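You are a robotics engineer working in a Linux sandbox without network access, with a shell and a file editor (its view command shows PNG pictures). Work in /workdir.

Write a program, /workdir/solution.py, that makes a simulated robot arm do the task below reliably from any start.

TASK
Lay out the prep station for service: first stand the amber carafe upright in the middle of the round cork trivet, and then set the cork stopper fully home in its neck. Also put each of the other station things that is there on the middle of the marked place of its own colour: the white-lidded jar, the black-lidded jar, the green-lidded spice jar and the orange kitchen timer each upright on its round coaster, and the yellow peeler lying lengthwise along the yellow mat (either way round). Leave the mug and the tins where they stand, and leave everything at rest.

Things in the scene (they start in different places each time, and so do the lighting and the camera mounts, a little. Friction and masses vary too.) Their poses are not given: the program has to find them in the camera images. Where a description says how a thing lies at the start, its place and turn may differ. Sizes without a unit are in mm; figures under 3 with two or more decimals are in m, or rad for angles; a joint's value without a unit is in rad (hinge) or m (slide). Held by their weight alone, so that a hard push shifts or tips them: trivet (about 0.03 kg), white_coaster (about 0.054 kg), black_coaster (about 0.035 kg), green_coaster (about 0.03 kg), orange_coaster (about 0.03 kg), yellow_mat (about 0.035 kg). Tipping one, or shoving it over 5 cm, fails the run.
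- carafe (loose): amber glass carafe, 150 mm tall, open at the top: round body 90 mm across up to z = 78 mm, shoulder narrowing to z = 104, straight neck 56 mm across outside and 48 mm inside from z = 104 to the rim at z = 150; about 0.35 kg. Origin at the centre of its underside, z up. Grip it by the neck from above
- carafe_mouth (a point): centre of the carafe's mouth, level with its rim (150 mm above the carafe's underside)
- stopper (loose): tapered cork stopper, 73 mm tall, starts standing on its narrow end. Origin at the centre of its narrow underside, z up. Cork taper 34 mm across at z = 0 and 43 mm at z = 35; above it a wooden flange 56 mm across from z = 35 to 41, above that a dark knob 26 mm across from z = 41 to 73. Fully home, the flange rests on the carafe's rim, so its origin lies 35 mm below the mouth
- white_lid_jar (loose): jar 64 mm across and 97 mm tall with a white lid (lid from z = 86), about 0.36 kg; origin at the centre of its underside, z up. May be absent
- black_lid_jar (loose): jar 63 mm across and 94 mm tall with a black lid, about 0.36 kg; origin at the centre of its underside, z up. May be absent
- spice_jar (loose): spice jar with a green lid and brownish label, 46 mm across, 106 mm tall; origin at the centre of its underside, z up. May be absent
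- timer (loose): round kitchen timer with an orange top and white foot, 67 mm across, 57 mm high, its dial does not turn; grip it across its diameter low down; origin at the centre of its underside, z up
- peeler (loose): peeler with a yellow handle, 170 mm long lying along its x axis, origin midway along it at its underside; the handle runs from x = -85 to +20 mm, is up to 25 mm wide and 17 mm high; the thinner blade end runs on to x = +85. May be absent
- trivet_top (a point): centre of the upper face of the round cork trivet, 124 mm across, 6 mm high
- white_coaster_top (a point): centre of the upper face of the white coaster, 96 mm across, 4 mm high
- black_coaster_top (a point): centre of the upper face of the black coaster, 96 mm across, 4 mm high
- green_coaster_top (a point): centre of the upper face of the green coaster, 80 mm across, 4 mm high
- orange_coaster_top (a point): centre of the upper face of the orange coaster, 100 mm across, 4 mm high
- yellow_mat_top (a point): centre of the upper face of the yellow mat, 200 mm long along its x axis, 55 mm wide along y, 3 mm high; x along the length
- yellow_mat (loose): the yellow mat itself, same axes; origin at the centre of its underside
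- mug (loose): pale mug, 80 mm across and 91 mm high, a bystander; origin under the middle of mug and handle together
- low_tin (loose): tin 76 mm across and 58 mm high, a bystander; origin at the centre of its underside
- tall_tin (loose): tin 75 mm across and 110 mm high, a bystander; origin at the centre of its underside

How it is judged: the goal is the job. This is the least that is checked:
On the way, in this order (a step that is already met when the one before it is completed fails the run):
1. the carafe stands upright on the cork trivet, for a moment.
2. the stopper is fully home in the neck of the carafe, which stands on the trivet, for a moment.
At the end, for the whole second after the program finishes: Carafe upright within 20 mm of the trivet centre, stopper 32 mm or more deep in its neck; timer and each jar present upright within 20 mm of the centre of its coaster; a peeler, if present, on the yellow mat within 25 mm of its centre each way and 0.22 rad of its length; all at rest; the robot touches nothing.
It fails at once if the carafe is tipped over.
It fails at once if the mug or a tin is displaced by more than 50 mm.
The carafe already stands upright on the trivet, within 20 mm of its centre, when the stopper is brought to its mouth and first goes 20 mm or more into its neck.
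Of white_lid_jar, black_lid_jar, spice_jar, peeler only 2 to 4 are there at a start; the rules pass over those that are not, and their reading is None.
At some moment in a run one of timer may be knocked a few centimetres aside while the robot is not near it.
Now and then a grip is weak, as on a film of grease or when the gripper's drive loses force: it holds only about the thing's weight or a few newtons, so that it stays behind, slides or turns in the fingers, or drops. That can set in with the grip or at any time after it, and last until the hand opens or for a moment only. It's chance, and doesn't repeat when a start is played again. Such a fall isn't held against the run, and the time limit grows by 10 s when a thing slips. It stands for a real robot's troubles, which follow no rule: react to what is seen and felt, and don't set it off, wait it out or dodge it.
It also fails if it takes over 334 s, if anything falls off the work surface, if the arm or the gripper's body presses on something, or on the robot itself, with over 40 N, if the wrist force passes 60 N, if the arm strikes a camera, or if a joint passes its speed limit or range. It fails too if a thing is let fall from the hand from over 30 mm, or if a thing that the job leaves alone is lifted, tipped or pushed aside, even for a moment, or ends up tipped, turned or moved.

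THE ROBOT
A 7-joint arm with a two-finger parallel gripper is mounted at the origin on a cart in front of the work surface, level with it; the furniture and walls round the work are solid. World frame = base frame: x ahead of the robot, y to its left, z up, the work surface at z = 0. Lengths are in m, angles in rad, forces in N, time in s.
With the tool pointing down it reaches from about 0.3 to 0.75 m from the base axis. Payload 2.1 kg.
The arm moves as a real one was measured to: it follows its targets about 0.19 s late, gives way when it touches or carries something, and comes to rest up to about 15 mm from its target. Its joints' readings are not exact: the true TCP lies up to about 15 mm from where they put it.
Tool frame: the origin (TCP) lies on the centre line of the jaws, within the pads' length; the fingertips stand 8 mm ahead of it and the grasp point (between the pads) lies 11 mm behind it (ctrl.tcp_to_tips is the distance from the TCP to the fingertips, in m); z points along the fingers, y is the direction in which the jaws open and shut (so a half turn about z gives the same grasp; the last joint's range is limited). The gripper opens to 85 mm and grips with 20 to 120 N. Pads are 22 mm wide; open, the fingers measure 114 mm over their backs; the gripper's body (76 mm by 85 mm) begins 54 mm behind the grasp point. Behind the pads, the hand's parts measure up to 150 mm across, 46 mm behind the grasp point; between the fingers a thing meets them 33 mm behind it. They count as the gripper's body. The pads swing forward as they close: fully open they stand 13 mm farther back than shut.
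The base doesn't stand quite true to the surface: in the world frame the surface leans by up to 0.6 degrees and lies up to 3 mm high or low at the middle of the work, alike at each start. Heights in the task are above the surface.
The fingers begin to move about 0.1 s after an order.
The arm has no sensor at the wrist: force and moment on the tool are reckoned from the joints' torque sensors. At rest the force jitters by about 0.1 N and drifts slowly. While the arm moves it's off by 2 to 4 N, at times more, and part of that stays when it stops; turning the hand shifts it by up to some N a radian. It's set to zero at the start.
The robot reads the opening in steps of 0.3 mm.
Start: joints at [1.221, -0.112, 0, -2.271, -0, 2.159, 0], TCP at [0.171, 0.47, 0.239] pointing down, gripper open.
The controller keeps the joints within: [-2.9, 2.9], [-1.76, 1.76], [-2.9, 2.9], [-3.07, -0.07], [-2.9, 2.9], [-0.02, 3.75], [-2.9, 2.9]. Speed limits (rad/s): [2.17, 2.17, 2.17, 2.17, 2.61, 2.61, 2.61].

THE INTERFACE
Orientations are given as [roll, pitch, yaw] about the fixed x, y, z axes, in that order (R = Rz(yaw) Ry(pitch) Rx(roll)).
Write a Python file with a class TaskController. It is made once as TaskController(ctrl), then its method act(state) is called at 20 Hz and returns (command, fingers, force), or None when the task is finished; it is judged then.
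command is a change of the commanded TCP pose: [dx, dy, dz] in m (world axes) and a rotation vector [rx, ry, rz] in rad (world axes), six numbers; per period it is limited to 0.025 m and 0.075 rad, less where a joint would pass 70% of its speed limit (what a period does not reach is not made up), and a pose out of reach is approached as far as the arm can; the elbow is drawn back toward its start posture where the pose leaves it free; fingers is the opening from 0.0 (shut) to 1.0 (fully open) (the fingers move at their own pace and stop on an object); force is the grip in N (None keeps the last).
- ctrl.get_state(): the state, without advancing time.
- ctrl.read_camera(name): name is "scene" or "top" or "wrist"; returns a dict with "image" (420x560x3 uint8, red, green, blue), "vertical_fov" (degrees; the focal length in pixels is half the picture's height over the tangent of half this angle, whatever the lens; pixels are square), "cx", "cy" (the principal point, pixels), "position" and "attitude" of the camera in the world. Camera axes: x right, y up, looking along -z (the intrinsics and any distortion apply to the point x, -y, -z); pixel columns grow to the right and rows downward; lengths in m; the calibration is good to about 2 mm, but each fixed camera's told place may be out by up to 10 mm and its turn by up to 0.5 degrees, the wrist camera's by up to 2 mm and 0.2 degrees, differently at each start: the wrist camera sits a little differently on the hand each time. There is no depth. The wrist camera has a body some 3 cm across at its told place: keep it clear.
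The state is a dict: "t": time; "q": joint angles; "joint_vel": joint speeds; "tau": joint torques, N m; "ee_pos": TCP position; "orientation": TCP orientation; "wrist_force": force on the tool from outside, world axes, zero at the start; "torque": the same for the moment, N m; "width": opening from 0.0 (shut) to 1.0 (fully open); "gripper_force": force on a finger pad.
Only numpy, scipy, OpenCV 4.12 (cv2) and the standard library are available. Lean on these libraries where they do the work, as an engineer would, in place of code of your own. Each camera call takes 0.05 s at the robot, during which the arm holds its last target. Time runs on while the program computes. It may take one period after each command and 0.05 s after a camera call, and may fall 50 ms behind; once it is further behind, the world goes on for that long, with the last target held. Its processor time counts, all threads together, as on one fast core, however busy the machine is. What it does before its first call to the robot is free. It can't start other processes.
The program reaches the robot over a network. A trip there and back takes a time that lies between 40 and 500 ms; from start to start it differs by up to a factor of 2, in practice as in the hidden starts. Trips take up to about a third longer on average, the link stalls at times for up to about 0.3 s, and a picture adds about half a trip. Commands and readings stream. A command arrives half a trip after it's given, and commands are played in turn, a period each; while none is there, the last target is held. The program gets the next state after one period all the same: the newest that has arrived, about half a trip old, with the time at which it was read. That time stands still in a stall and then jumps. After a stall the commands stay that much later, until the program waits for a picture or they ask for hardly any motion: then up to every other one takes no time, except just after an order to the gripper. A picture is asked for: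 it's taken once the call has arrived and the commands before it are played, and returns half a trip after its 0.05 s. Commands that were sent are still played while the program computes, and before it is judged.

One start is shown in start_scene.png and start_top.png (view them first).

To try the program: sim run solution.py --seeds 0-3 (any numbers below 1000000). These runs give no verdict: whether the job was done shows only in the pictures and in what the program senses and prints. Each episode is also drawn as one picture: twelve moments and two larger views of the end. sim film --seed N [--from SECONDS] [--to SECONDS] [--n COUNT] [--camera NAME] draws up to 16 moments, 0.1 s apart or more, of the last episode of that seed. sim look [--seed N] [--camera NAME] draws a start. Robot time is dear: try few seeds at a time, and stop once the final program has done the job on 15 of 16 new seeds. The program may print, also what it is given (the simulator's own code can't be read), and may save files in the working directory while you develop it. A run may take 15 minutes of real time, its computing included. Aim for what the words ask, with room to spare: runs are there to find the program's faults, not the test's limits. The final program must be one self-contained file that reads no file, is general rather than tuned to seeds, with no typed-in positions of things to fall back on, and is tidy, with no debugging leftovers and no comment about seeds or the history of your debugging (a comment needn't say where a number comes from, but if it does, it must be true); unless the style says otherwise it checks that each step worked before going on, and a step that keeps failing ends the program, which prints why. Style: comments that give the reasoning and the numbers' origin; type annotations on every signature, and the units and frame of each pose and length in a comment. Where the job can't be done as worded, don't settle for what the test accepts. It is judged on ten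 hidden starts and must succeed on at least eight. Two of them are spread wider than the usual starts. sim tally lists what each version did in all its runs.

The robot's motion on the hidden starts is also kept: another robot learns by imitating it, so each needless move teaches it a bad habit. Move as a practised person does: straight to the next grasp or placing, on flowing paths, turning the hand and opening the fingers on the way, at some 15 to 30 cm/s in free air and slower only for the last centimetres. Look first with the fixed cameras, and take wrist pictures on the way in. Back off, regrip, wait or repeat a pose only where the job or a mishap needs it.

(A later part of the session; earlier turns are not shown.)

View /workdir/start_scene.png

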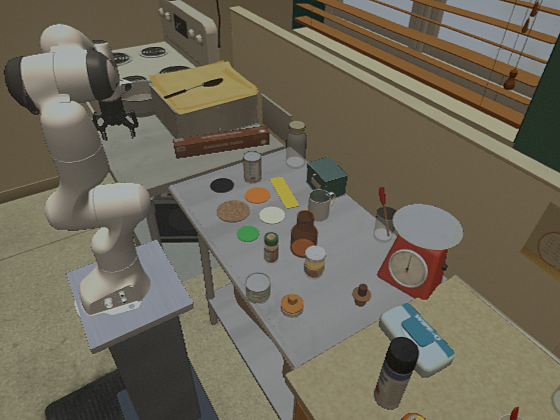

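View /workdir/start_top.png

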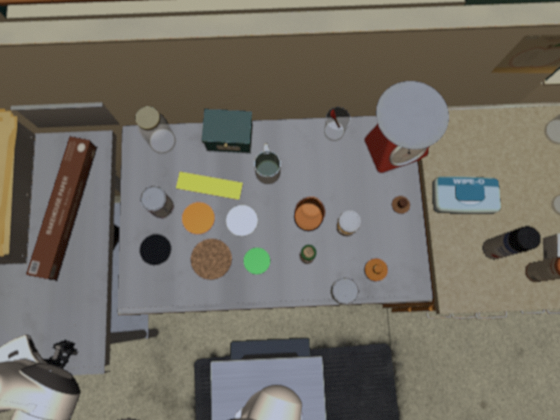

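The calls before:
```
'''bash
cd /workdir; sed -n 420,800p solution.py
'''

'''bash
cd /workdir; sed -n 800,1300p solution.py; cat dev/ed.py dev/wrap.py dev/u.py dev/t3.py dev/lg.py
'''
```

```text
        return sorted(sightings, key=lambda s: -s.support * np.sqrt(s.in_view))


# --------------------------------------------------------------------------------------- the map

@dataclass(eq=False)
class Thing:
    kind: Kind
    pose: Array  # map frame: x, y as the top camera has them, z above the table; m and rad
    done: bool = False
    tries: int = 0
    disturbed: bool = False  # It has moved since the survey, so its pose says nothing of the map's error.
    spread: float = 0.035    # how far from `pose` to look for it, m

    @property
    def name(self) -> str:
        return self.kind.name


class Field:
    """A smooth quantity over the table, learnt from samples: Gaussian-process regression.

    It is taken to be a constant within `level` of `mean` (m), plus a slope of some 1.5 %, plus 1.5 mm of ripple.
    """

    def __init__(self, mean: float, level: float) -> None:
        self.mean, self.level = mean, level
        self.samples = np.zeros((0, 4))  # rows [x, y, value, doubt], m
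        self.weights = np.zeros(0)

    def _kernel(self, a: Array, b: Array) -> Array:
        a, b = a - WORK_AREA.centre, b - WORK_AREA.centre
        ripple = np.exp(-0.5 * np.sum((a[:, None] - b) ** 2, axis=2) / 0.15 ** 2)
        return self.level ** 2 + 0.015 ** 2 * a @ b.T + 0.0015 ** 2 * ripple

    def add(self, xy: Array, value: float, doubt: float) -> None:
        self.samples = np.vstack([self.samples, [xy[0], xy[1], value - self.mean, doubt]])
        spots, values, doubts = self.samples[:, :2], self.samples[:, 2], self.samples[:, 3]
        self.weights = np.linalg.solve(self._kernel(spots, spots) + np.diag(doubts ** 2), values)

    def __call__(self, xy: Array) -> float:
        return self.mean + float(self._kernel(xy[None, :2], self.samples[:, :2])[0] @ self.weights)


class Station:
    """Where everything is, and how the map's frame relates to the arm's joint readings."""

    def __init__(self, top: View, scene: View) -> None:
        self.things: dict[str, Thing] = {}
        self.scene_shift = np.zeros(4)  # scene camera's pose of a thing minus the top camera's
        # The arm's x, y, z of a point on the table minus the map's.  The arm sags below its
        # readings: touches and close pictures put the table some 6 mm high.
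        self.fields = (Field(0.0, 0.02), Field(0.0, 0.02), Field(0.006, 0.005))
        shifts = []
        for kind in KINDS:
            taken = [c for t in self.things.values() if t.name != "scale" for c in cylinders(t.kind, t.pose)]
            sighting = self.identify(kind, top, scene, taken, 0.5 if kind.optional else 0.35)
            if sighting is not None:
                self.things[kind.name] = Thing(kind, sighting.pose)
                if kind.flat and not kind.long:
                    again = scene.search(kind, Window(sighting.pose[:2], (0.04, 0.04), 0.003), 0.0, FIXED_Z, tries=1)
                    shifts += [s.pose - sighting.pose for s in again if s.support > 0.6]
                    self.scene_shift = np.median(shifts, axis=0) if shifts else self.scene_shift
        for kind in KINDS:
            if kind.place and kind.name not in self.things and not kind.optional:
                raise GiveUp(f"the cameras don't show the {kind.name}")
            if kind.place and kind.name in self.things and kind.place not in self.things:
                raise GiveUp(f"the cameras don't show the {kind.place}")
        self.clutter = self._clutter(top)

    def identify(self, kind: Kind, top: View, scene: View, taken: Sequence[Array], least: float) -> Sighting | None:
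        """The top camera's best match with a support of `least`, off the `taken` cylinders.

        The scene camera, looking from aside, vouches for its height: that tells lids from tins.
        """
        best, best_score = None, 1.0 if kind.optional else 0.45
        for sighting in top.search(kind, WORK_AREA, 0.0, FIXED_Z, taken):
            if sighting.support < least or kind.place and np.hypot(*sighting.pose[:2]) > REACH + 0.06:
                continue
            score = sighting.support * top.tint_share(kind, sighting.pose)
            if not kind.flat:
                score += scene.fit(kind, sighting.pose + self.scene_shift, FIXED_Z).support
            if score > best_score:
                best, best_score = sighting, score
        return best

    def _clutter(self, top: View) -> Array:
        """Cylinders over whatever else stands about: large unexplained patches unlike the table.

        Seen from the top camera things lean away from the robot, so their near sides are right
        when cast on the table.  Apart from the scale's pan they are at most 10 cm high.
        """
        top.hide(np.vstack([cylinders(t.kind, t.pose) for t in self.things.values() if t.name != "scale"]), 0.012)
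        window = Window(WORK_AREA.centre, WORK_AREA.half, 0.005)
        hsv, seen = top.colours(window, 0.0)
        odd = ((hsv[..., 1] > 0.45) | (hsv[..., 2] < 0.55)) & seen
        odd = cv2.morphologyEx(odd.astype(np.uint8), cv2.MORPH_OPEN, np.ones((5, 5)))
        contours = cv2.findContours(odd, cv2.RETR_EXTERNAL, cv2.CHAIN_APPROX_NONE)[0]
        rows = [[*xy, 0.002, 0.0, 0.10] for c in contours for xy in window.world(c[::3, 0, ::-1])]
        if "mug" in self.things:  # Its handle is the brightest spot around it.
            around = placed(circle(0.08, 0.058)[:, :3], self.things["mug"].pose)
            u, v = np.rint(top.project(around)).astype(int).T
            rows.append([*around[top.image[v, u].min(axis=1).argmax(), :2], 0.02, 0.0, 0.091])
        return np.reshape(rows, (-1, 5))

    def offset(self, xy: Array) -> Array:
        """The arm's pose minus the map's, near `xy` (m)."""
        return np.r_[[field(xy) for field in self.fields], 0.0]

    def for_arm(self, pose: Array) -> Array:
        """A pose on the map as the arm would read it."""
        return pose + self.offset(pose[:2])

    def note_table(self, xy: Array, z: float, doubt: float) -> None:
        """Record that the arm reads the table near `xy` at height `z`, give or take `doubt` (m)."""
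        self.fields[2].add(xy, z, doubt)

    def note_seen(self, thing: Thing, seen: Array, unmoved: bool) -> None:
        """Record the wrist camera's pose of a thing; if it hasn't moved, the map was what erred."""
        if unmoved:
            for axis in (0, 1):
                self.fields[axis].add(thing.pose, seen[axis] - thing.pose[axis], 0.002)
        thing.pose = np.r_[(seen - self.offset(seen[:2]))[:2], thing.pose[2], seen[3] * thing.kind.long]

    def goal(self, thing: Thing) -> Array:
        """The pose (map frame) that the thing is to have."""
        place = self.things[thing.kind.place]
        sunk = STOPPER_DEPTH if thing.name == "stopper" else 0.0
        return place.pose + [0, 0, place.kind.height - sunk, 0]

    def in_place(self, thing: Thing) -> bool:
        """Whether it is on the middle of its place, with a third of the allowance to spare."""
        goal = self.goal(thing)
        if thing.kind.long:
            along, across = turn(-goal[3]) @ (thing.pose - goal)[:2]
            return abs(along) < 0.017 and abs(across) < 0.013 and abs(wrap(thing.pose[3] - goal[3], np.pi)) < 0.15
        return np.hypot(*(thing.pose - goal)[:2]) < 0.013 and abs(thing.pose[2] - goal[2]) < 0.01

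    def standing(self, without: Thing) -> list[Array]:
        """Cylinders (map frame) of the other things that stand on the table, where this one can't be."""
        return [c for t in self.things.values() if not t.kind.flat and t.kind.height > 0.02
                and t is not without and t.name != "scale" for c in cylinders(t.kind, t.pose)]

    def obstacles(self, without: Iterable[Thing] = ()) -> Array:
        """Cylinders of all that stands up from the table, as the arm would read them."""
        rows = [cylinders(t.kind, self.for_arm(t.pose)) for t in self.things.values()
                if not t.kind.flat and t not in without]
        shift = self.offset(WORK_AREA.centre)
        return np.vstack(rows + [self.clutter + [shift[0], shift[1], 0, 0, shift[2]]])


# ---------------------------------------------------------------------------------------- moving

PERIOD = 0.05       # s
OPENING = 0.085     # m, of the gripper at its widest
GRIP_FORCE = 30.0   # N: eight times the heaviest weight, yet under the 40 N allowed on the links
REACH = 0.76        # m from the base axis, with the tool pointing down
CRUISE = 0.26       # m/s across the table
CLIMB = 0.20        # m/s up and down in free air
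TURN_RATE = 1.1     # rad/s; with the base's own turning, still below what joint 7 is allowed
RAMP = 0.45         # s to get up to speed
CREEP = 0.025       # m/s toward a touch: some 8 mm are commanded before it is reported
SIDE_ROOM = 0.022   # m beside things passed: the map's error plus the arm's while moving
HEAD_ROOM = 0.022   # m above them
FIXED_Z = 1e-4      # m: a doubt so small that a fit leaves the height alone


def hand_parts(opening: float) -> Array:
    """The hand as upright cylinders [x, y, radius, bottom, top] about the TCP, m, for yaw 0."""
    half = opening / 2
    sides = [(0, half + 0.005, 0.012, -0.008, 0.04),  # pad
             (0, half + 0.014, 0.019, 0.032, 0.07),   # finger joint, 150 mm across when open
             (0, 0.050, 0.020, 0.065, 0.11)]          # outer link
    return np.array(sides + [(x, -y, *rest) for x, y, *rest in sides] + [
        (0, 0, 0.045, 0.063, 0.16),             # body
        (-0.070, 0.013, 0.020, 0.115, 0.16),    # wrist camera
        (0, 0, 0.050, 0.160, 0.35),             # the arm's last link
        (0.040, -0.040, 0.040, 0.160, 0.22)])   # and the handle on it


def hand_hulls(opening: float) -> list[Array]:
    """Corners (m, about the TCP, for yaw 0) of the convex pieces that block the wrist camera's view."""
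    half, back = opening / 2, 0.013 * (opening / OPENING) ** 2  # The pads swing back as they open.

    def slab(x: float, inner: float, outer: float, z: float) -> list[tuple[float, float, float]]:
        return [(sx, y, z) for sx in (-x, x) for y in (inner, outer)]

    pad = slab(0.012, half, half + 0.016, back - 0.009) + slab(0.012, half, half + 0.016, back + 0.036)
    links = slab(0.021, half + 0.004, half + 0.035, back + 0.034) + slab(0.021, 0.010, 0.08, 0.085)
    body = slab(0.012, -0.045, 0.045, 0.064) + slab(0.038, -0.08, 0.08, 0.098) + slab(0.0, -0.08, 0.08, 0.12)
    return [np.array(piece) * [1, side, 1] for piece in (pad, links) for side in (1, -1)] + [np.array(body)]


def arm_chain(joints: Array) -> tuple[Array, Array]:
    """Origins (m) and axes of the seven joints at these angles (rad), world frame."""
    # The arm's modified Denavit-Hartenberg rows: a (m), twist (quarter turns), d (m).
    links = ((0, 0, 0.333), (0, -1, 0), (0, 1, 0.316), (0.0825, 1, 0), (-0.0825, -1, 0.384), (0, 1, 0), (0.088, 1, 0))
    frame, origins, axes = Rotation.identity(), [np.zeros(3)], []
    for (a, twist, d), angle in zip(links, joints):
        corner = origins[-1] + frame.apply([a, 0, 0])
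        frame = frame * Rotation.from_euler("XZ", [twist * np.pi / 2, angle])
        axes.append(frame.apply([0, 0, 1]))
        origins.append(corner + d * axes[-1])
    return np.array(origins[1:]), np.array(axes)


def arm_bodies(state: dict[str, Any]) -> Array:
    """Cylinders (see cylinders()) that enclose the arm and the hand."""
    knots = np.vstack([arm_chain(state["q"])[0][[0, 2, 3, 4, 6]], state["ee_pos"] + [0, 0, 0.04]])
    x, y, z = np.linspace(knots[:-1], knots[1:], 4).reshape(-1, 3).T
    return np.c_[x, y, np.full(len(x), 0.105), z - 0.04, z + 0.07]


def gaps(parts: Array, hands: Array, obstacles: Array) -> Array:
    """Level distances (m), [hand pose, part, obstacle], between the parts and the obstacles."""
    xy = np.einsum("mij,nj->mni", turn(hands[:, 3]), parts[:, :2]) + hands[:, None, :2]
    distance = np.hypot(xy[..., :1] - obstacles[:, 0], xy[..., 1:] - obstacles[:, 1])
    return distance - parts[:, 2:3] - obstacles[:, 2]


def room(parts: Array, hands: Array, obstacles: Array) -> Array:
    """For each hand pose, the least gap (m) between a part and an obstacle that rises to its level."""
    level = obstacles[:, 4] + 0.008 > hands[:, 2, None, None] + parts[:, 3:4]
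    return np.where(level, gaps(parts, hands, obstacles), 1.0).min(axis=(1, 2))


def stroke(seconds_at_speed: float) -> Array:
    """Progress 0..1, period by period, of a smooth move that would take this long at full speed."""
    ramp = min(RAMP, np.sqrt(RAMP * seconds_at_speed))  # A short move never gets up to speed.
    duration = max(seconds_at_speed + RAMP if ramp == RAMP else 2 * ramp, 3 * PERIOD)
    speed = tukey(int(np.ceil(duration / PERIOD)) + 1, min(2 * RAMP / duration, 1.0))[1:-1]
    return np.cumsum(speed) / speed.sum()


def elbow_bend(hands: Array) -> Array:
    """Angle (rad) between upper arm and forearm for these hand poses, from the arm's link lengths."""
    upper, fore = 0.3266, 0.3928
    span = np.hypot(np.hypot(hands[:, 0], hands[:, 1]) - 0.088, hands[:, 2] - 0.061)
    return np.arccos(np.clip((span ** 2 - upper ** 2 - fore ** 2) / (2 * upper * fore), -1, 1))


def plan_travel(start: Array, goal: Array, parts: Array, obstacles: Array, lowest: float,
                rise: float, height_cost: float) -> Array:
    """Hand poses, one a period, from `start` to `goal`: up, across and down, run into one another.

    The path clears the obstacles, stays above the TCP height `lowest` (m) and doesn't leave the
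    start before it has risen by `rise` (m).  It bows sideways where that pays, a metre of height
    counting as `height_cost` seconds.  It ends still sinking, so that the approach flows on.
    """
    delta = goal - start
    distance = np.hypot(*delta[:2])
    sideways = np.array([-delta[1], delta[0]]) / max(distance, 1e-6)
    options = []
    for bow in np.array([0, -0.08, 0.08, -0.16, 0.16, -0.25, 0.25]) * distance:
        length = np.hypot(distance, 2.3 * bow)  # near enough that of a shallow sine arch
        u = stroke(max(length / CRUISE, abs(delta[3]) / TURN_RATE))
        path = start + np.outer(u, delta)
        path[:, :2] += np.outer(bow * np.sin(np.pi * u), sideways)
        radius = np.hypot(path[:, 0], path[:, 1])
        if bow and (path[:, 0].min() < min(start[0], goal[0], 0.37) - 0.002
                    or radius.max() > max(radius[0], radius[-1], 0.70) + 0.002):
            continue  # It would leave the table or stretch the arm.
        over = obstacles[:, 4] + HEAD_ROOM - parts[:, 3:4]
        need = np.where(gaps(parts, path, obstacles) < SIDE_ROOM, over, lowest).max(axis=(1, 2), initial=lowest)
        options.append((len(u) * PERIOD + height_cost * max(need.max(), goal[2]) + abs(bow), u, path, need))
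    _, u, path, need = min(options, key=lambda option: option[0])

    # The first and last few mm across need no height of their own.
    moved, left = u * max(distance, 0.07 * abs(delta[3])), (1 - u) * max(distance, 0.07 * abs(delta[3]))
    need = np.where(moved < 0.003, start[2], np.maximum(need, start[2] + rise * (moved < 0.02) - (moved >= 0.02)))
    peak = max(need.max(), goal[2] + 0.02, start[2])
    up = start[2] + (peak - start[2]) * stroke((peak - start[2]) / CLIMB)
    drop = peak - goal[2] + 0.03
    down = drop * stroke(drop / CLIMB)

    def at(profile: Array, ticks: Array, before: float) -> Array:
        return np.r_[before, profile][np.clip(ticks + 1, 0, len(profile))]

    ticks = np.arange(len(u))
    lead = next(n for n in range(len(up) + 1) if np.all(at(up, ticks + n, start[2]) >= need - 1e-6))
    arrival = int(np.argmax(left < 0.006))
    settled = arrival + 4  # The arm lags by 4 periods, and sideways motion blurs a picture.
    clock = np.arange(-lead, len(u) + len(up) + len(down) + 5)
    for sink in range(len(u) + len(up) + 5):
        z = at(up, clock + lead, start[2]) - at(down, clock - sink, 0.0)
        across = z[lead:]
        if across[settled] >= goal[2] and np.all(across[:arrival + 1] >= need[:arrival + 1] - 1e-3):
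            break
    hands = np.vstack([start, path])[np.clip(clock + 1, 0, len(u))]
    hands[:, 2] = z
    hands = hands[:np.argmax((clock >= settled) & (z <= goal[2] + 0.004) & (np.gradient(z) <= 0)) + 1]

    # Near full stretch the elbow must turn fast; slow down there, or the controller drops motion.
    hands = np.vstack([start, hands])
    periods = np.maximum(np.abs(np.diff(elbow_bend(hands))) / (1.25 * PERIOD), 1.0)
    times = np.r_[0, np.cumsum(periods)]
    even = np.linspace(0, times[-1], int(np.ceil(times[-1] - 1e-6)) + 1)[1:]
    return np.transpose([np.interp(even, times, column) for column in hands.T])


class Arm:
    """Turns a wanted hand pose into commands that make up for the arm's friction and sag."""

    # How far (rad) friction holds each joint short of its target; fitted to logged moves.
    STICKING = np.array([0.001, 0.002, 0.001, 0.002, 0.016, 0.016, 0.016])

    def __init__(self, state: dict[str, Any]) -> None:
        self.state = state
        self.wanted = self.pose.copy()  # hand pose, m and rad
        self.trim = np.zeros(6)         # learnt correction: x, y, z (m) and a rotation vector (rad)
        self.error = np.zeros(2)        # wanted minus read xy, the lag allowed for, m
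        self.heading = np.zeros(7)      # the way each joint last turned, -1..1
        self.sent = (self.wanted[:3].copy(), self.attitude(self.wanted[3]))
        self.history = deque([(state["t"], self.wanted.copy())] * 2, maxlen=16)
        self.trimming = False           # On only while coming down on something, before the touch.
        self.touching = False
        self.opening = OPENING          # m

    @staticmethod
    def attitude(yaw: float) -> Rotation:
        return Rotation.from_euler("xyz", [np.pi, 0, yaw])

    @property
    def pose(self) -> Array:
        """The hand's pose as last read, m and rad."""
        return np.r_[self.state["ee_pos"], self.state["orientation"][2]]

    @property
    def width(self) -> float:
        """The opening as last read, m."""
        return self.state["width"] * OPENING

    def _update_trim(self) -> None:
        """Integrate how far the reading lies outside what was wanted 0.22 to 0.48 s before it.

        That is the arm's lag plus a network trip.  Lags blur the error along an axis that moves fast.
        """
        times, poses = (np.array(column) for column in zip(*self.history))
        first, last = np.searchsorted(times, self.state["t"] - np.array([0.48, 0.22]), side="right")
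        past = poses[max(first - 1, 0):max(last, 1)]
        read = self.pose
        read[3] = past[-1, 3] + wrap(read[3] - past[-1, 3])
        error = np.clip(read, past.min(axis=0), past.max(axis=0)) - read
        self.error = error[:2]
        if self.trimming and not self.touching and np.ptp(past[:, :2], axis=0).max() < 0.02:
            error[2] *= np.ptp(past[:, 2]) < 0.002
            axis = Rotation.from_euler("xyz", self.state["orientation"]).apply([0, 0, 1])
            self.trim += 0.09 * np.r_[np.clip(error[:3], -0.01, 0.01), -axis[1], axis[0], error[3]]

    def _friction_lead(self) -> Array:
        """The twist (m, rad) by which to aim beyond the wanted pose, for the way the joints now turn."""
        origins, axes = arm_chain(self.state["q"])
        jacobian = np.c_[np.cross(axes, self.state["ee_pos"] - origins), axes].T
        step = self.wanted - self.history[-1][1]
        # Beside following the TCP, the controller draws joint 3 back to zero by about 3 % a period.
        drift = np.eye(7)[2] * -0.033 * self.state["q"][2]
        turning = drift + np.linalg.pinv(jacobian) @ (np.r_[step[:3], 0, 0, step[3]] - jacobian @ drift)
        if not self.touching:
            self.heading = np.clip(self.heading + np.clip(turning / 0.004, -0.5, 0.5), -1, 1)
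        return jacobian @ (self.STICKING * self.heading)

    def command(self) -> tuple[Array, float, float]:
        self._update_trim()
        lead = self.trim + self._friction_lead()
        self.history.append((self.state["t"], self.wanted.copy()))
        attitude = Rotation.from_rotvec(lead[3:]) * self.attitude(self.wanted[3])
        move, spin = self.wanted[:3] + lead[:3] - self.sent[0], (attitude * self.sent[1].inv()).as_rotvec()
        move *= min(1.0, 0.024 / max(np.linalg.norm(move), 1e-9))  # within the limits per period
        spin *= min(1.0, 0.072 / max(np.linalg.norm(spin), 1e-9))
        self.sent = (self.sent[0] + move, Rotation.from_rotvec(spin) * self.sent[1])
        return np.r_[move, spin], self.opening / OPENING, GRIP_FORCE


# --------------------------------------------------------------------------------------- the job

MAX_TRIES = 6        # at any one thing
FINGER_ROOM = 0.021  # m that the jaws open beyond a thing's width
EDGE_LEVELS = {"top": 10.0, "scene": 14.0, "wrist": 14.0}  # Canny thresholds, above each one's noise


@dataclass
```

```text
@dataclass
class Load:
    """The thing in the hand."""
    thing: Thing
    hang: Array   # its pose relative to the hand's at yaw 0, m and rad
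    width: float  # the opening when it was gripped, m
    origin: Array | None  # the hand's pose at the grip, until `hang` has been measured

    def pose(self, hand: Array) -> Array:
        return np.r_[placed(self.hang[:3], hand), hand[3] + self.hang[3]]

    def hand_for(self, pose: Array, yaw: float) -> Array:
        """The hand pose, at this yaw, that brings the thing to `pose`."""
        return np.r_[pose[:3] - placed(self.hang[:3], np.r_[0, 0, 0, yaw]), yaw]


class TaskController:
    def __init__(self, ctrl: Any) -> None:
        self.ctrl = ctrl
        self.arm: Arm | None = None
        self.load: Load | None = None
        self.steps = self.job()

    def act(self, state: dict[str, Any]) -> tuple[Array, float, float] | None:
        self.arm = self.arm or Arm(state)
        self.arm.state = state
        try:
            next(self.steps)
        except StopIteration:
            return None
        return self.arm.command()

    def say(self, text: str) -> None:
        print(f"{self.arm.state['t']:6.1f} s  {text}")

    # ---- the order of work

    def job(self) -> Steps:
        try:
            self.survey()
            thing = self.next_thing()
            while thing is not None:
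                thing.tries += 1
                if thing.tries > MAX_TRIES:
                    raise GiveUp(f"the {thing.name} is still not in place after {MAX_TRIES} tries")
                try:
                    if self.load is None:
                        yield from self.pick(thing)
                    if self.load is not None:
                        yield from self.put(thing)
                except Mishap as mishap:
                    self.say(f"{thing.name}: {mishap}")
                    yield from self.recover(thing, mishap)
                if self.load is None and all(t.done for t in self.station.things.values() if t.kind.place):
                    yield from self.withdraw(thing)
                thing = thing if self.load else self.next_thing()
            self.say("the station is laid out")
        except GiveUp as reason:
            self.say(f"giving up: {reason}")

    def survey(self) -> None:
        shots = {name: self.ctrl.read_camera(name) for name in ("top", "scene", "wrist")}
        # The arm is still, so this is the moment to learn where the wrist camera is told to sit.
        tool = Rotation.from_euler("xyz", self.arm.state["orientation"])
        camera = Rotation.from_euler("xyz", shots["wrist"]["attitude"])
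        self.tcp_in_camera = camera.inv().apply(self.arm.state["ee_pos"] - shots["wrist"]["position"])
        self.tool_in_camera = camera.inv() * tool
        self.station = Station(*(View(shots[name], EDGE_LEVELS[name]) for name in ("top", "scene")))
        self.say("to be placed: " + ", ".join(t.name for t in self.station.things.values() if t.kind.place))

    def next_thing(self) -> Thing | None:
        """The carafe, then the stopper, then the rest."""
        things = self.station.things
        todo = [t for t in things.values() if t.kind.place and not t.done]
        if not todo:
            return None
        firsts = [things[name] for name in ("carafe", "stopper") if not things[name].done]
        choice = firsts[0] if firsts else self.best_order(todo)[0]
        # Something knocked or dropped onto its place must be taken off first.
        goal = cylinders(choice.kind, self.station.goal(choice))
        for other in todo:
            there = gaps(goal, np.zeros((1, 4)), cylinders(other.kind, other.pose)).min() < 0.004
            if there and other is not choice and other not in firsts:
                return other
        return choice

    def best_order(self, todo: list[Thing]) -> tuple[Thing, ...]:
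        """The order that leaves the hand most room on the shortest way."""
        spots = {(t, done): self.station.for_arm(self.station.goal(t) if done else t.pose)
                 for t in todo for done in (False, True)}
        fixed = self.station.obstacles(without=todo)
        rooms = {}  # (thing, at its goal?, other thing or None, that at its goal?) -> room for each yaw
        for (thing, done), pose in spots.items():
            hands, parts = self.grasps(thing.kind, pose), hand_parts(self.jaws(thing.kind))
            rooms[thing, done, None, False] = room(parts, hands, fixed)
            for (other, other_done), other_pose in spots.items():
                rooms[thing, done, other, other_done] = room(parts, hands, cylinders(other.kind, other_pose))
        costs: dict[tuple[Thing, frozenset[Thing]], float] = {}

        def crowding(thing: Thing, before: frozenset[Thing]) -> float:
            if (thing, before) not in costs:
                best = [np.min([rooms[thing, done, None, False]] + [
                    rooms[thing, done, t, t in before] for t in todo if t is not thing], axis=0).max()
                    for done in (False, True)]
                costs[thing, before] = 60 * sum(max(0.0, 0.015 - gap) for gap in best)
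            return costs[thing, before]

        def cost(order: tuple[Thing, ...]) -> float:
            """In metres of empty travel.  The timer, liable to be knocked, is best done late."""
            starts = [self.arm.wanted] + [spots[t, True] for t in order[:-1]]
            return sum(np.hypot(*(spots[t, False] - start)[:2]) + crowding(t, frozenset(order[:i]))
                       + 0.4 * (t.name == "timer") * (len(order) - i)
                       for i, (t, start) in enumerate(zip(order, starts)))

        return min(permutations(todo), key=cost)

    # ---- choosing how to hold the hand

    @staticmethod
    def jaws(kind: Kind) -> float:
        """The opening (m) with which to come down over the thing and to let it go."""
        return min(kind.grip_width + FINGER_ROOM, OPENING)

    @staticmethod
    def grasps(kind: Kind, pose: Array) -> Array:
        """The hand poses that grip a thing at `pose`, within joint 7's range (2.9 rad less a margin)."""
        bearing = np.arctan2(pose[1], pose[0])
        if kind.long:
            turns = wrap(pose[3] - bearing + np.array([0, np.pi]))
            turns = turns[np.abs(turns) < 2.5]
        else:
            turns = np.linspace(-2.1, 2.1, 43)
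        spot = placed(np.array([kind.grip_x, 0, kind.grip_z]), pose)
        return np.c_[np.tile(spot, (len(turns), 1)), bearing + turns]

    def best_hand(self, hands: Array, opening: float, thing: Thing) -> Array:
        """Of these hand poses the one with room enough that takes the least turning."""
        without = [thing] + ([self.station.things["carafe"]] if thing.name == "stopper" and self.load else [])
        gap = room(hand_parts(opening), hands, self.station.obstacles(without))
        from_bearing = hands[:, 3] - np.arctan2(hands[:, 1], hands[:, 0])
        cost = (100 * np.maximum(0.028 - gap, 0) + 300 * np.maximum(0.008 - gap, 0)
                + 0.5 * np.abs(hands[:, 3] - self.arm.wanted[3]) + 0.2 * from_bearing ** 2)
        self.gap = gap[cost.argmin()]
        return hands[cost.argmin()].copy()

    # ---- looking

    def wrist_view(self) -> tuple[View, Array]:
        """A wrist picture with the hand masked out, and the hand's pose when it was taken."""
        view = View(self.ctrl.read_camera("wrist"), EDGE_LEVELS["wrist"])
        tool = view.attitude * self.tool_in_camera
        tcp = view.eye + view.attitude.apply(self.tcp_in_camera)
        for piece in hand_hulls(self.load.width if self.load else self.arm.opening):
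            view.hide_hull(tcp + tool.apply(piece * [1, -1, -1]))
        view.reveal_bright()  # The hand is black; the rest is beside it, or held in front of it.
        return view, np.r_[tcp, self.arm.wanted[3] + wrap(tool.as_euler("xyz")[2] - self.arm.wanted[3])]

    def sight(self, view: View, thing: Thing, spread: float) -> Sighting | None:
        """The thing in a wrist picture, within `spread` (m) of where the map has it."""
        kind, guess = thing.kind, self.station.for_arm(thing.pose)
        z_doubt = 0.001 if kind.long or kind.flat else 0.004  # A low thing's size says little of its height.
        window = Window(guess[:2], (spread, spread), 0.0015 if spread < 0.05 else 0.002)
        found = view.search(kind, window, guess[2], z_doubt, tries=4 if kind.long else 2)
        if kind.long and not any(s.support > 0.6 for s in found):
            # Peeler over mat, the yellow patches merge: try the edges from round about the guess.
            shifts = [0.0] if kind.flat else [0.0, -0.012, 0.012]
            starts = [np.r_[placed(np.array([2 * a, b, 0]), guess), guess[3] + 15 * c]
                      for a, b, c in product(shifts, repeat=3)]
            found = sorted((view.fit(kind, start, z_doubt, reach=14.0) for start in starts), key=lambda s: -s.support)
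        self.last = found
        return next((s for s in found if s.support > 0.5 and s.support * s.in_view > 0.12
                     and np.hypot(*(s.pose - guess)[:2]) < 1.5 * spread), None)

    def sight_in_hand(self, view: View, kind: Kind, expected: Array, yaw: float) -> Sighting | None:
        """The thing between the fingers (at `yaw`): at the pose `expected`, or slid from there."""
        slides = [(0, 0), (-0.005, 0), (0.005, 0)]  # along the pads and up, m
        slides += [] if kind.long else [(0, dz) for dz in (-0.006, 0.006, -0.013, 0.013, -0.02)]
        best = None
        for along, up in slides:
            start = expected + [along * np.cos(yaw), along * np.sin(yaw), up, 0]
            sighting = view.fit(kind, start, 0.001 if kind.long else 0.008, reach=10.0)
            if best is None or sighting.support > best.support + 0.05:
                best = sighting
            if best.support > 0.7:
                break
        self.say(f"hand {(best.pose - expected) * 1e3} sup {best.support:.2f} vis {best.in_view:.2f}")
        return best if best.support > 0.45 else None

    def fixed_view(self, camera: str) -> tuple[View, Array]:
        """A fixed camera's picture with the arm masked out, and its poses minus the map's."""
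        view = View(self.ctrl.read_camera(camera), EDGE_LEVELS[camera])
        view.hide(arm_bodies(self.arm.state), 0.0)
        return view, self.station.scene_shift * (camera == "scene")

    def watch_timer(self, view: View) -> bool:
        """See in a top picture whether the timer has been knocked; False if it isn't to be seen."""
        station, timer = self.station, self.station.things["timer"]
        found = [view.fit(timer.kind, timer.pose, FIXED_Z)]
        if found[0].in_view < 0.6 or found[0].support < 0.75:
            window = Window(timer.pose[:2], (0.09, 0.09), 0.002)
            found = view.search(timer.kind, window, 0.0, FIXED_Z, station.standing(timer), tries=2)
        if not found or found[0].in_view < 0.6 or found[0].support < 0.75:
            return False
        moved = np.hypot(*(found[0].pose - timer.pose)[:2])
        if moved > 0.009:
            self.say(f"the timer has been knocked {1000 * moved:.0f} mm aside")
            timer.pose = found[0].pose
            timer.done = station.in_place(timer)
        return True

    def while_fingers_move(self, thing: Thing) -> Steps:
        """The fingers' delay leaves time for a look at the timer, unless that is what they hold."""
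        yield
        if thing.name == "timer":
            yield
            yield
        else:
            self.watch_timer(self.fixed_view("top")[0])

    # ---- moving

    def tick(self) -> Steps:
        """One period; a load that has left the fingers shows as the jaws closing up."""
        yield
        if self.load and self.arm.width < self.load.width - 0.006:
            raise Slip("it slipped in the fingers")

    def travel(self, goal: Array, opening: float | None = None) -> Steps:
        """Go over to the hand pose `goal`, setting the jaws to `opening` (m) once they are clear."""
        arm, load = self.arm, self.load
        parts = hand_parts(max(arm.opening, opening) if opening else load.width)
        table = self.station.offset(arm.wanted[:2])[2]
        if load:
            parts = np.vstack([parts, cylinders(load.thing.kind, load.hang)])
            # Carried things go round rather than over others: lower, and less to fall on.
            path = plan_travel(arm.wanted, goal, parts, self.station.obstacles([load.thing]),
                               table + 0.035 - load.hang[2], rise=0.035, height_cost=10.0)
        else:
            path = plan_travel(arm.wanted, goal, parts, self.station.obstacles(), table + 0.07, 0.0, 2.0)
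        start = arm.wanted
        arm.touching = arm.trimming = False
        for pose in path:
            arm.wanted = pose
            if opening and np.hypot(*(pose - start)[:2]) > min(0.08, np.hypot(*(goal - start)[:2]) / 2):
                arm.opening = opening
            yield from self.tick()
        arm.opening = opening or arm.opening

    def rise(self, height: float) -> Steps:
        """Go straight up by `height` (m)."""
        start = self.arm.wanted
        self.arm.touching = self.arm.trimming = False
        for u in stroke(height / CLIMB):
            self.arm.wanted = start + [0, 0, u * height, 0]
            yield from self.tick()

    def brake(self) -> Steps:
        """Run the motion out smoothly."""
        step = self.arm.history[-1][1] - self.arm.history[-2][1]
        for share in (0.75, 0.5, 0.25, 0.0):
            self.arm.wanted = self.arm.wanted + share * step * [1, 1, step[2] > 0, 1]
            yield

    def descend(self, goal: Array, speed: float, entry: float, slack: float,
                feel: bool) -> Generator[None, None, bool]:
        """Come down on the hand pose `goal` at `speed` (m/s); True if something was touched.

        From `entry` (m) above the goal there is only `slack` (m) to either side, so it holds back
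        there until it has lined up.  With `feel` it creeps on past the goal until it touches.
        """
        arm = self.arm
        arm.trimming, arm.touching = True, False
        start = arm.wanted.copy()
        line_up = stroke(0.05 + max(np.hypot(*(goal - start)[:2]) / 0.2, abs(goal[3] - start[3]) / TURN_RATE))
        forces, pace, waited, before = [], 0.5 * speed, 0, arm.state
        bottom = goal[2] - (0.005 if feel else 0.0)
        for n in range(240):
            above = arm.wanted[2] - goal[2]
            aside = np.hypot(*(arm.error + (goal - arm.wanted)[:2]))
            if aside > slack and above > entry - 0.003 and n < 40:
                limit = np.sqrt(2 * 0.6 * max(above - entry, 0))  # braking at 0.6 m/s^2
            else:
                limit = np.sqrt(CREEP ** 2 + 2 * 0.35 * max(above - (0.005 if feel else 0.002), 0))
            pace = min(pace + 0.6 * PERIOD, speed, limit)
            z = max(arm.wanted[2] - pace * PERIOD, bottom)
            arm.wanted = start + (goal - start) * line_up[min(n, len(line_up) - 1)]
< truncated lines 287-319 >
...f ease_off(self) -> Steps:
        """Stop pressing: bring the wanted height back to where the touch held the hand."""
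        excess = self.arm.pose[2] - self.arm.wanted[2]
        for _ in range(2):
            self.arm.wanted = self.arm.wanted + [0, 0, max(excess, 0) / 2, 0]
            yield

    # ---- the steps

    def pick(self, thing: Thing) -> Steps:
        """Grip the thing, unless a close look shows that it is in place already."""
        arm, station, kind = self.arm, self.station, thing.kind
        jaws = self.jaws(kind)
        expected = station.for_arm(thing.pose)
        hand = self.best_hand(self.grasps(kind, expected), jaws, thing)
        # Look from high enough to see all of it and to line up before the fingers get there.
        hover = max(kind.height + 0.055, 0.11, 2 * thing.spread)
        yield from self.travel(np.r_[hand[:2], expected[2] + hover, hand[3]], jaws)
        view, _ = self.wrist_view()
        sighting = self.sight(view, thing, thing.spread)
        if sighting is None:
            sighting, thing.disturbed = self.sight(view, thing, 0.11), True
        if sighting is None:
            raise Lost(f"it is not where it was seen {self.last}")
        seen = sighting.pose
        self.say(f"see {thing.name} {(seen - expected) * 1e3} sup {sighting.support:.2f} vis {sighting.in_view:.2f} gap {self.gap:.3f} Z look {seen[:2] * 1e3} {(seen[2] - thing.pose[2]) * 1e3:.1f}")
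        station.note_seen(thing, seen, unmoved=not thing.disturbed and thing.name != "timer")
        if not kind.long and not thing.disturbed:
            station.note_table(seen[:2], seen[2] - thing.pose[2], 0.005)
        thing.spread, thing.disturbed = Thing.spread, True
        thing.done = station.in_place(thing)
        if thing.done:
            return
        if thing.name == "carafe" and station.things["stopper"].done:
            raise GiveUp("the stoppered carafe has been shifted, and can't be gripped from above")
        seen = station.for_arm(thing.pose)
        if np.hypot(*(seen - expected)[:2]) > 0.03 or kind.long and abs(wrap(seen[3] - hand[3], np.pi)) > 0.3:
            # It has been moved: what stands round it, and how to hold the hand, must be weighed anew.
            hand = self.best_hand(self.grasps(kind, seen), jaws, thing)
            yield from self.travel(np.r_[hand[:2], seen[2] + kind.height + 0.04, hand[3]], jaws)
        yaw = hand[3] + (wrap(seen[3] - hand[3], np.pi) if kind.long else 0.0)
        hand = np.r_[placed(np.array([kind.grip_x, 0, kind.grip_z]), seen), yaw]
        touched = yield from self.descend(hand, 0.16, kind.height - kind.grip_z + 0.006, 0.008, feel=False)
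        if touched:
            yield from self.ease_off()
            if arm.pose[2] - hand[2] > 0.009:
                raise Mishap("the hand met something on the way down")

        arm.opening, arm.touching = 0.0, True
        yield from self.while_fingers_move(thing)
        yield from self.jaws_settle(jaws - 0.004)
        self.say(f"gripped w {arm.width * 1e3:.1f} err {(arm.pose - hand) * 1e3} f {arm.state['gripper_force']:.0f} {touched}")
        if abs(arm.width - kind.grip_width) > 0.008:
            raise Mishap(f"the jaws closed to {1000 * arm.width:.0f} mm, not on it")
        # The jaws centre it between them, so only its offset along the pads remains.
        along = (turn(-yaw) @ (seen - arm.pose)[:2])[0]
        backward = kind.long and abs(wrap(seen[3] - yaw)) > np.pi / 2
        self.load = Load(thing, np.r_[along, 0, seen[2] - arm.pose[2], np.pi * backward], arm.width, arm.pose)

    def aim(self, yaw: float) -> tuple[Array, bool]:
        """From one wrist picture of the load and its place: the hand pose, near this yaw, that sets
        it down there, and whether the place was seen."""
        station, load = self.station, self.load
        thing, kind, place = load.thing, load.thing.kind, self.station.things[load.thing.kind.place]
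        view, now = self.wrist_view()
        held = self.sight_in_hand(view, kind, load.pose(now), now[3])
        if held is not None:
            hang = np.r_[turn(-now[3]) @ (held.pose - now)[:2], (held.pose - now)[2:] * [1, kind.long]]
            if load.origin is not None and abs(hang[2] - load.hang[2]) < 0.007 and not kind.long:
                # It hasn't slid, so how deep it sits tells how high the table was under it.
                station.note_table(load.origin, load.origin[2] + hang[2] - thing.pose[2], 0.002)
                self.say(f"Z hang {load.origin[:2] * 1e3} {(load.origin[2] + hang[2] - thing.pose[2]) * 1e3:.1f}")
            load.hang, load.origin = hang, None
        view.hide(cylinders(kind, load.pose(now)), 0.002)
        expected = station.for_arm(place.pose)
        sighting = self.sight(view, place, 0.022)
        if sighting is not None:
            self.say(f"see {place.name} {(sighting.pose - expected) * 1e3} sup {sighting.support:.2f} vis {sighting.in_view:.2f} gap {self.gap:.3f}")
            station.note_seen(place, sighting.pose, unmoved=place.kind.flat and not place.disturbed)
            place.disturbed = True
        else:
            self.say(f"unseen {place.name} {self.last}")
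        goal = station.for_arm(station.goal(thing))
        yaw += wrap(goal[3] - load.hang[3] - yaw, np.pi) if kind.long else 0.0
        return load.hand_for(goal, yaw), sighting is not None

    def put(self, thing: Thing) -> Steps:
        """Carry the load to its place, set it down by touch, let go and see that it stands there."""
        arm, station, kind, load = self.arm, self.station, thing.kind, self.load
        goal = station.for_arm(station.goal(thing))
        bearing = np.arctan2(goal[1], goal[0])
        turns = wrap(goal[3] - bearing + np.array([0, np.pi])) if kind.long else np.linspace(-2.1, 2.1, 43)
        hand = self.best_hand(np.array([load.hand_for(goal, bearing + a) for a in turns if abs(a) < 2.5]),
                              self.jaws(kind), thing)
        # The stopper's tip has 7 mm of play in the mouth; a coaster is far more forgiving.
        speed, entry, slack = (0.08, STOPPER_DEPTH + 0.005, 0.0035) if thing.name == "stopper" else (0.13, 0.008, 0.008)
        yield from self.travel(hand + [0, 0, entry + 0.045, 0])
        hand, seen = self.aim(hand[3])
        if not seen:  # Lower down, more of the place shows round the load.
            yield from self.descend(hand + [0, 0, entry + 0.012, 0], speed, 0.0, 1.0, feel=False)
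            hand, seen = self.aim(hand[3])
        touched = yield from self.descend(hand, speed, entry, slack, feel=True)
        early = arm.pose[2] - hand[2]
        left = load.pose(arm.pose)
        self.say(f"touch {touched} err {(arm.pose - hand) * 1e3} Z touch {goal[:2] * 1e3} {(left[2] - station.goal(thing)[2]) * 1e3:.1f}")
        yield from self.ease_off()
        if early > 0.012:
            raise Mishap(f"it met something {1000 * early:.0f} mm above its place")
        if touched and abs(early) < 0.007 and load.origin is None:
            station.note_table(goal, left[2] - station.goal(thing)[2], 0.002)

        self.load, arm.opening = None, self.jaws(kind)
        yield from self.while_fingers_move(thing)
        yield
        view, now = self.wrist_view()
        check = self.sight_in_hand(view, kind, left, now[3])
        thing.pose = station.goal(thing)
        station.note_seen(thing, left if check is None else check.pose, unmoved=False)
        if check is not None and thing.name == "stopper" and check.pose[2] - station.for_arm(thing.pose)[2] > 0.008:
            thing.pose[2] = check.pose[2] - station.offset(thing.pose[:2])[2]  # It is stuck on the way in.
        thing.done = check is not None and station.in_place(thing)
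        self.say(f"placed {thing.name} {(thing.pose - station.goal(thing)) * 1e3} {thing.done}")

    def withdraw(self, last: Thing) -> Steps:
        """Lift the hand clear of the last thing, and check the others with the fixed cameras."""
        yield from self.rise(max(self.station.for_arm(last.pose)[2] + last.kind.height + 0.05 - self.arm.wanted[2], 0.0))
        views = [self.fixed_view(camera) for camera in ("top", "scene")]
        if last.name != "timer":
            self.watch_timer(views[0][0])
        for thing in self.station.things.values():
            if thing.done and thing is not last:
                fits = [view.fit(thing.kind, thing.pose + shift, FIXED_Z) for view, shift in views]
                self.say(f"audit {thing.name} " + " ".join(f"{s.support:.2f}/{s.in_view:.2f}" for s in fits))
                shown = [s for s in fits if s.in_view > 0.6]
                # Only the timer gets knocked, so the others may be trusted where the arm hides them.
                if not any(s.support > 0.5 for s in shown) and (len(shown) == 2 or thing.name == "timer"):
                    self.say(f"the {thing.name} needs a closer look")
                    thing.done = False

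    # ---- mishaps

    def recover(self, thing: Thing, mishap: Mishap) -> Steps:
        """Get ready for another try at the thing."""
        arm, station = self.arm, self.station
        if isinstance(mishap, Slip):
            fell_at = self.load.pose(arm.pose)
            self.say(f"slip at {arm.pose * 1e3}")
            yield from self.brake()
            yield from self.jaws_settle(OPENING)
            if arm.width > 0.004:  # The jaws have caught it again, nearer its top.
                self.load.width, self.load.origin = arm.width, None
                self.load.hang[2] = max(-thing.kind.height, self.load.hang[2] - 0.015)
                return
            self.load = None
            thing.pose, thing.spread = np.r_[fell_at[:2], 0.0, 0.0], 0.09
            station.note_seen(thing, fell_at, unmoved=False)
        elif isinstance(mishap, Lost):
            yield from self.find_again(thing)
        if self.load is None:
            arm.opening = self.jaws(thing.kind)
            for _ in range(3):  # Let the fingers begin to open before the hand moves.
                yield

    def find_again(self, thing: Thing) -> Steps:
        """Search the whole table with the fixed cameras, if need be with the arm swung aside."""
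        for aside in (False, True):
            if aside:
                bearing = np.arctan2(self.arm.wanted[1], self.arm.wanted[0])
                bearing += 0.8 if bearing < 0.3 else -0.8
                yield from self.travel(np.array([0.42 * np.cos(bearing), 0.42 * np.sin(bearing), 0.26, bearing]), self.arm.opening)
            views = [self.fixed_view(camera)[0] for camera in ("top", "scene")]
            sighting = self.station.identify(thing.kind, *views, self.station.standing(thing), 0.7)
            if sighting is not None and sighting.in_view > 0.7:
                thing.pose = sighting.pose
                return
        raise GiveUp(f"the {thing.name} is nowhere to be seen standing; it may have fallen over")
s=open('/workdir/solution.py').read()
def rep(a,b):
    global s
    assert s.count(a)>=1,a
    s=s.replace(a,b)
def between(a,b,new):
    global s
    i=s.index(a);j=s.index(b,i) if b else len(s)
    s=s[:i]+new+s[j:]
def save():
    open('/workdir/solution.py','w').write(s)
    open('/workdir/dev/dbg.py','w').write(s+open('/workdir/dev/wrap.py').read())


import pickle as _pk, os as _os, time as _time
np.set_printoptions(precision=1,suppress=True,linewidth=200)
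_Base=TaskController
class _Ctrl:
    def __init__(s,c,o): s.c=c; s.o=o; s.tcp_to_tips=c.tcp_to_tips
    def get_state(s): return s.c.get_state()
    def read_camera(s,n):
        d=s.c.read_camera(n); s.o._w('pic',dict(d,name=n,k=s.o._n,t=s.o.arm.state['t'],load=s.o.load.thing.name if s.o.load else None)); return d
class TaskController(_Base):
    def __init__(s,ctrl):
        s._n=0;k=2
        while True:
            try: s._f=open(f'/workdir/data/run_{k}.pkl','xb');break
            except FileExistsError: k+=1
        print('run',k)
        super().__init__(_Ctrl(ctrl,s))
    def _w(s,*a): _pk.dump(a,s._f);s._f.flush()
    def say(s,text):
        s._w('say',(s._n,text)); super().say(text)
    def note(s,**k): s._w('note',dict(k,k=s._n))
    def act(s,st):
        t0=_time.process_time()
        try: r=super().act(st)
        except Exception:
            import traceback; print(traceback.format_exc()); r=None
        if r is None: return None
        s._w('log',dict(st=st,want=s.arm.wanted.copy(),trim=s.arm.trim.copy(),cmd=r,cpu=_time.process_time()-t0,load=s.load.thing.name if s.load else None));s._n+=1
        return r
import pickle,numpy as np,cv2
from scipy.spatial.transform import Rotation as R
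np.set_printoptions(precision=3,suppress=True,linewidth=200)
def P(c):
    f=210/np.tan(np.radians(c['vertical_fov'])/2)
    K=np.array([[f,0,c['cx']],[0,f,c['cy']],[0,0,1]])
    Rm=np.diag([1,-1,-1])@R.from_euler('xyz',c['attitude']).as_matrix().T
    return K@np.c_[Rm,-Rm@c['position']]
def rect(c,z=0,res=.002,x0=.9,y0=.55,w=1.1,h=.7):
    A=np.array([[0,-res,x0],[-res,0,y0],[0,0,z],[0,0,1]])
    return cv2.warpPerspective(c['image'],P(c)@A,(int(w/res),int(h/res)),flags=cv2.INTER_LINEAR|cv2.WARP_INVERSE_MAP)
def tile(ims,n):
    ims=list(ims)
    while len(ims)%n: ims.append(np.zeros_like(ims[0]))
    return np.vstack([np.hstack(ims[i:i+n]) for i in range(0,len(ims),n)])
def run(k):
    f=open(f'/workdir/data/run_{k}.pkl','rb')
    if int(k)<2: return pickle.load(f)
    o=dict(log=[],pic=[],say=[],note=[])
    try:
        while True:
            a,b=pickle.load(f);o[a].append(b)
    except EOFError: pass
    return o['log'],o['pic'],o['say']
from u import *
import sys,time; sys.path.insert(0,'/workdir')
from solution import *
ims=[]
for k in range(24):
    d=pickle.load(open(f'data/start_{k}.pkl','rb'));t0=time.time();v=View(d['top'],10);s=Station(v,View(d['scene'],14))
    print(k,round(time.time()-t0,2),len(s.clutter),[n[:5] for n,t in s.things.items() if t.kind.optional],[k.name for k in KINDS if not k.optional and k.name not in s.things])
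    im=rect(d['top']).copy()
    px=lambda xy:(int((.55-xy[1])/.002),int((.9-xy[0])/.002))
    for c in s.obstacles(): cv2.circle(im,px(c),int(c[2]/.002),(255,0,255))
    for n,t in s.things.items(): cv2.putText(im,n[:7],px(t.pose),0,.4,(0,255,255))
    ims.append(im)
cv2.imwrite('m.png',tile(ims[:12],3)[...,::-1])
cv2.imwrite('m2.png',tile(ims[12:],3)[...,::-1])
from u import *
import sys
np.set_printoptions(precision=1,suppress=True,linewidth=200,formatter={'float':lambda x:f'{x:6.1f}'})
log,pics,said=run(sys.argv[1])
S=dict(said);pk={p['k'] for p in pics}
r=[float(a) for a in sys.argv[2:]]
for i,l in enumerate(log):
    st=l['st']
    if any(a<=st['t']<=b for a,b in zip(r[::2],r[1::2])):
        o=st['orientation']
        print(f"{st['t']:.2f}",l['want'][:3]*1e3,(st['ee_pos']-l['want'][:3])*1e3,l['trim'][:3]*1e3,np.degrees([o[0]%(2*np.pi)-np.pi,o[1]]),st['wrist_force'],f"w{st['width']*85:.1f}/{l['cmd'][1]*85:.0f} g{st['gripper_force']:.0f}",'PIC %.0fms'%(l['cpu']*1e3) if i in pk else '',S.get(i,'')[:30])
```

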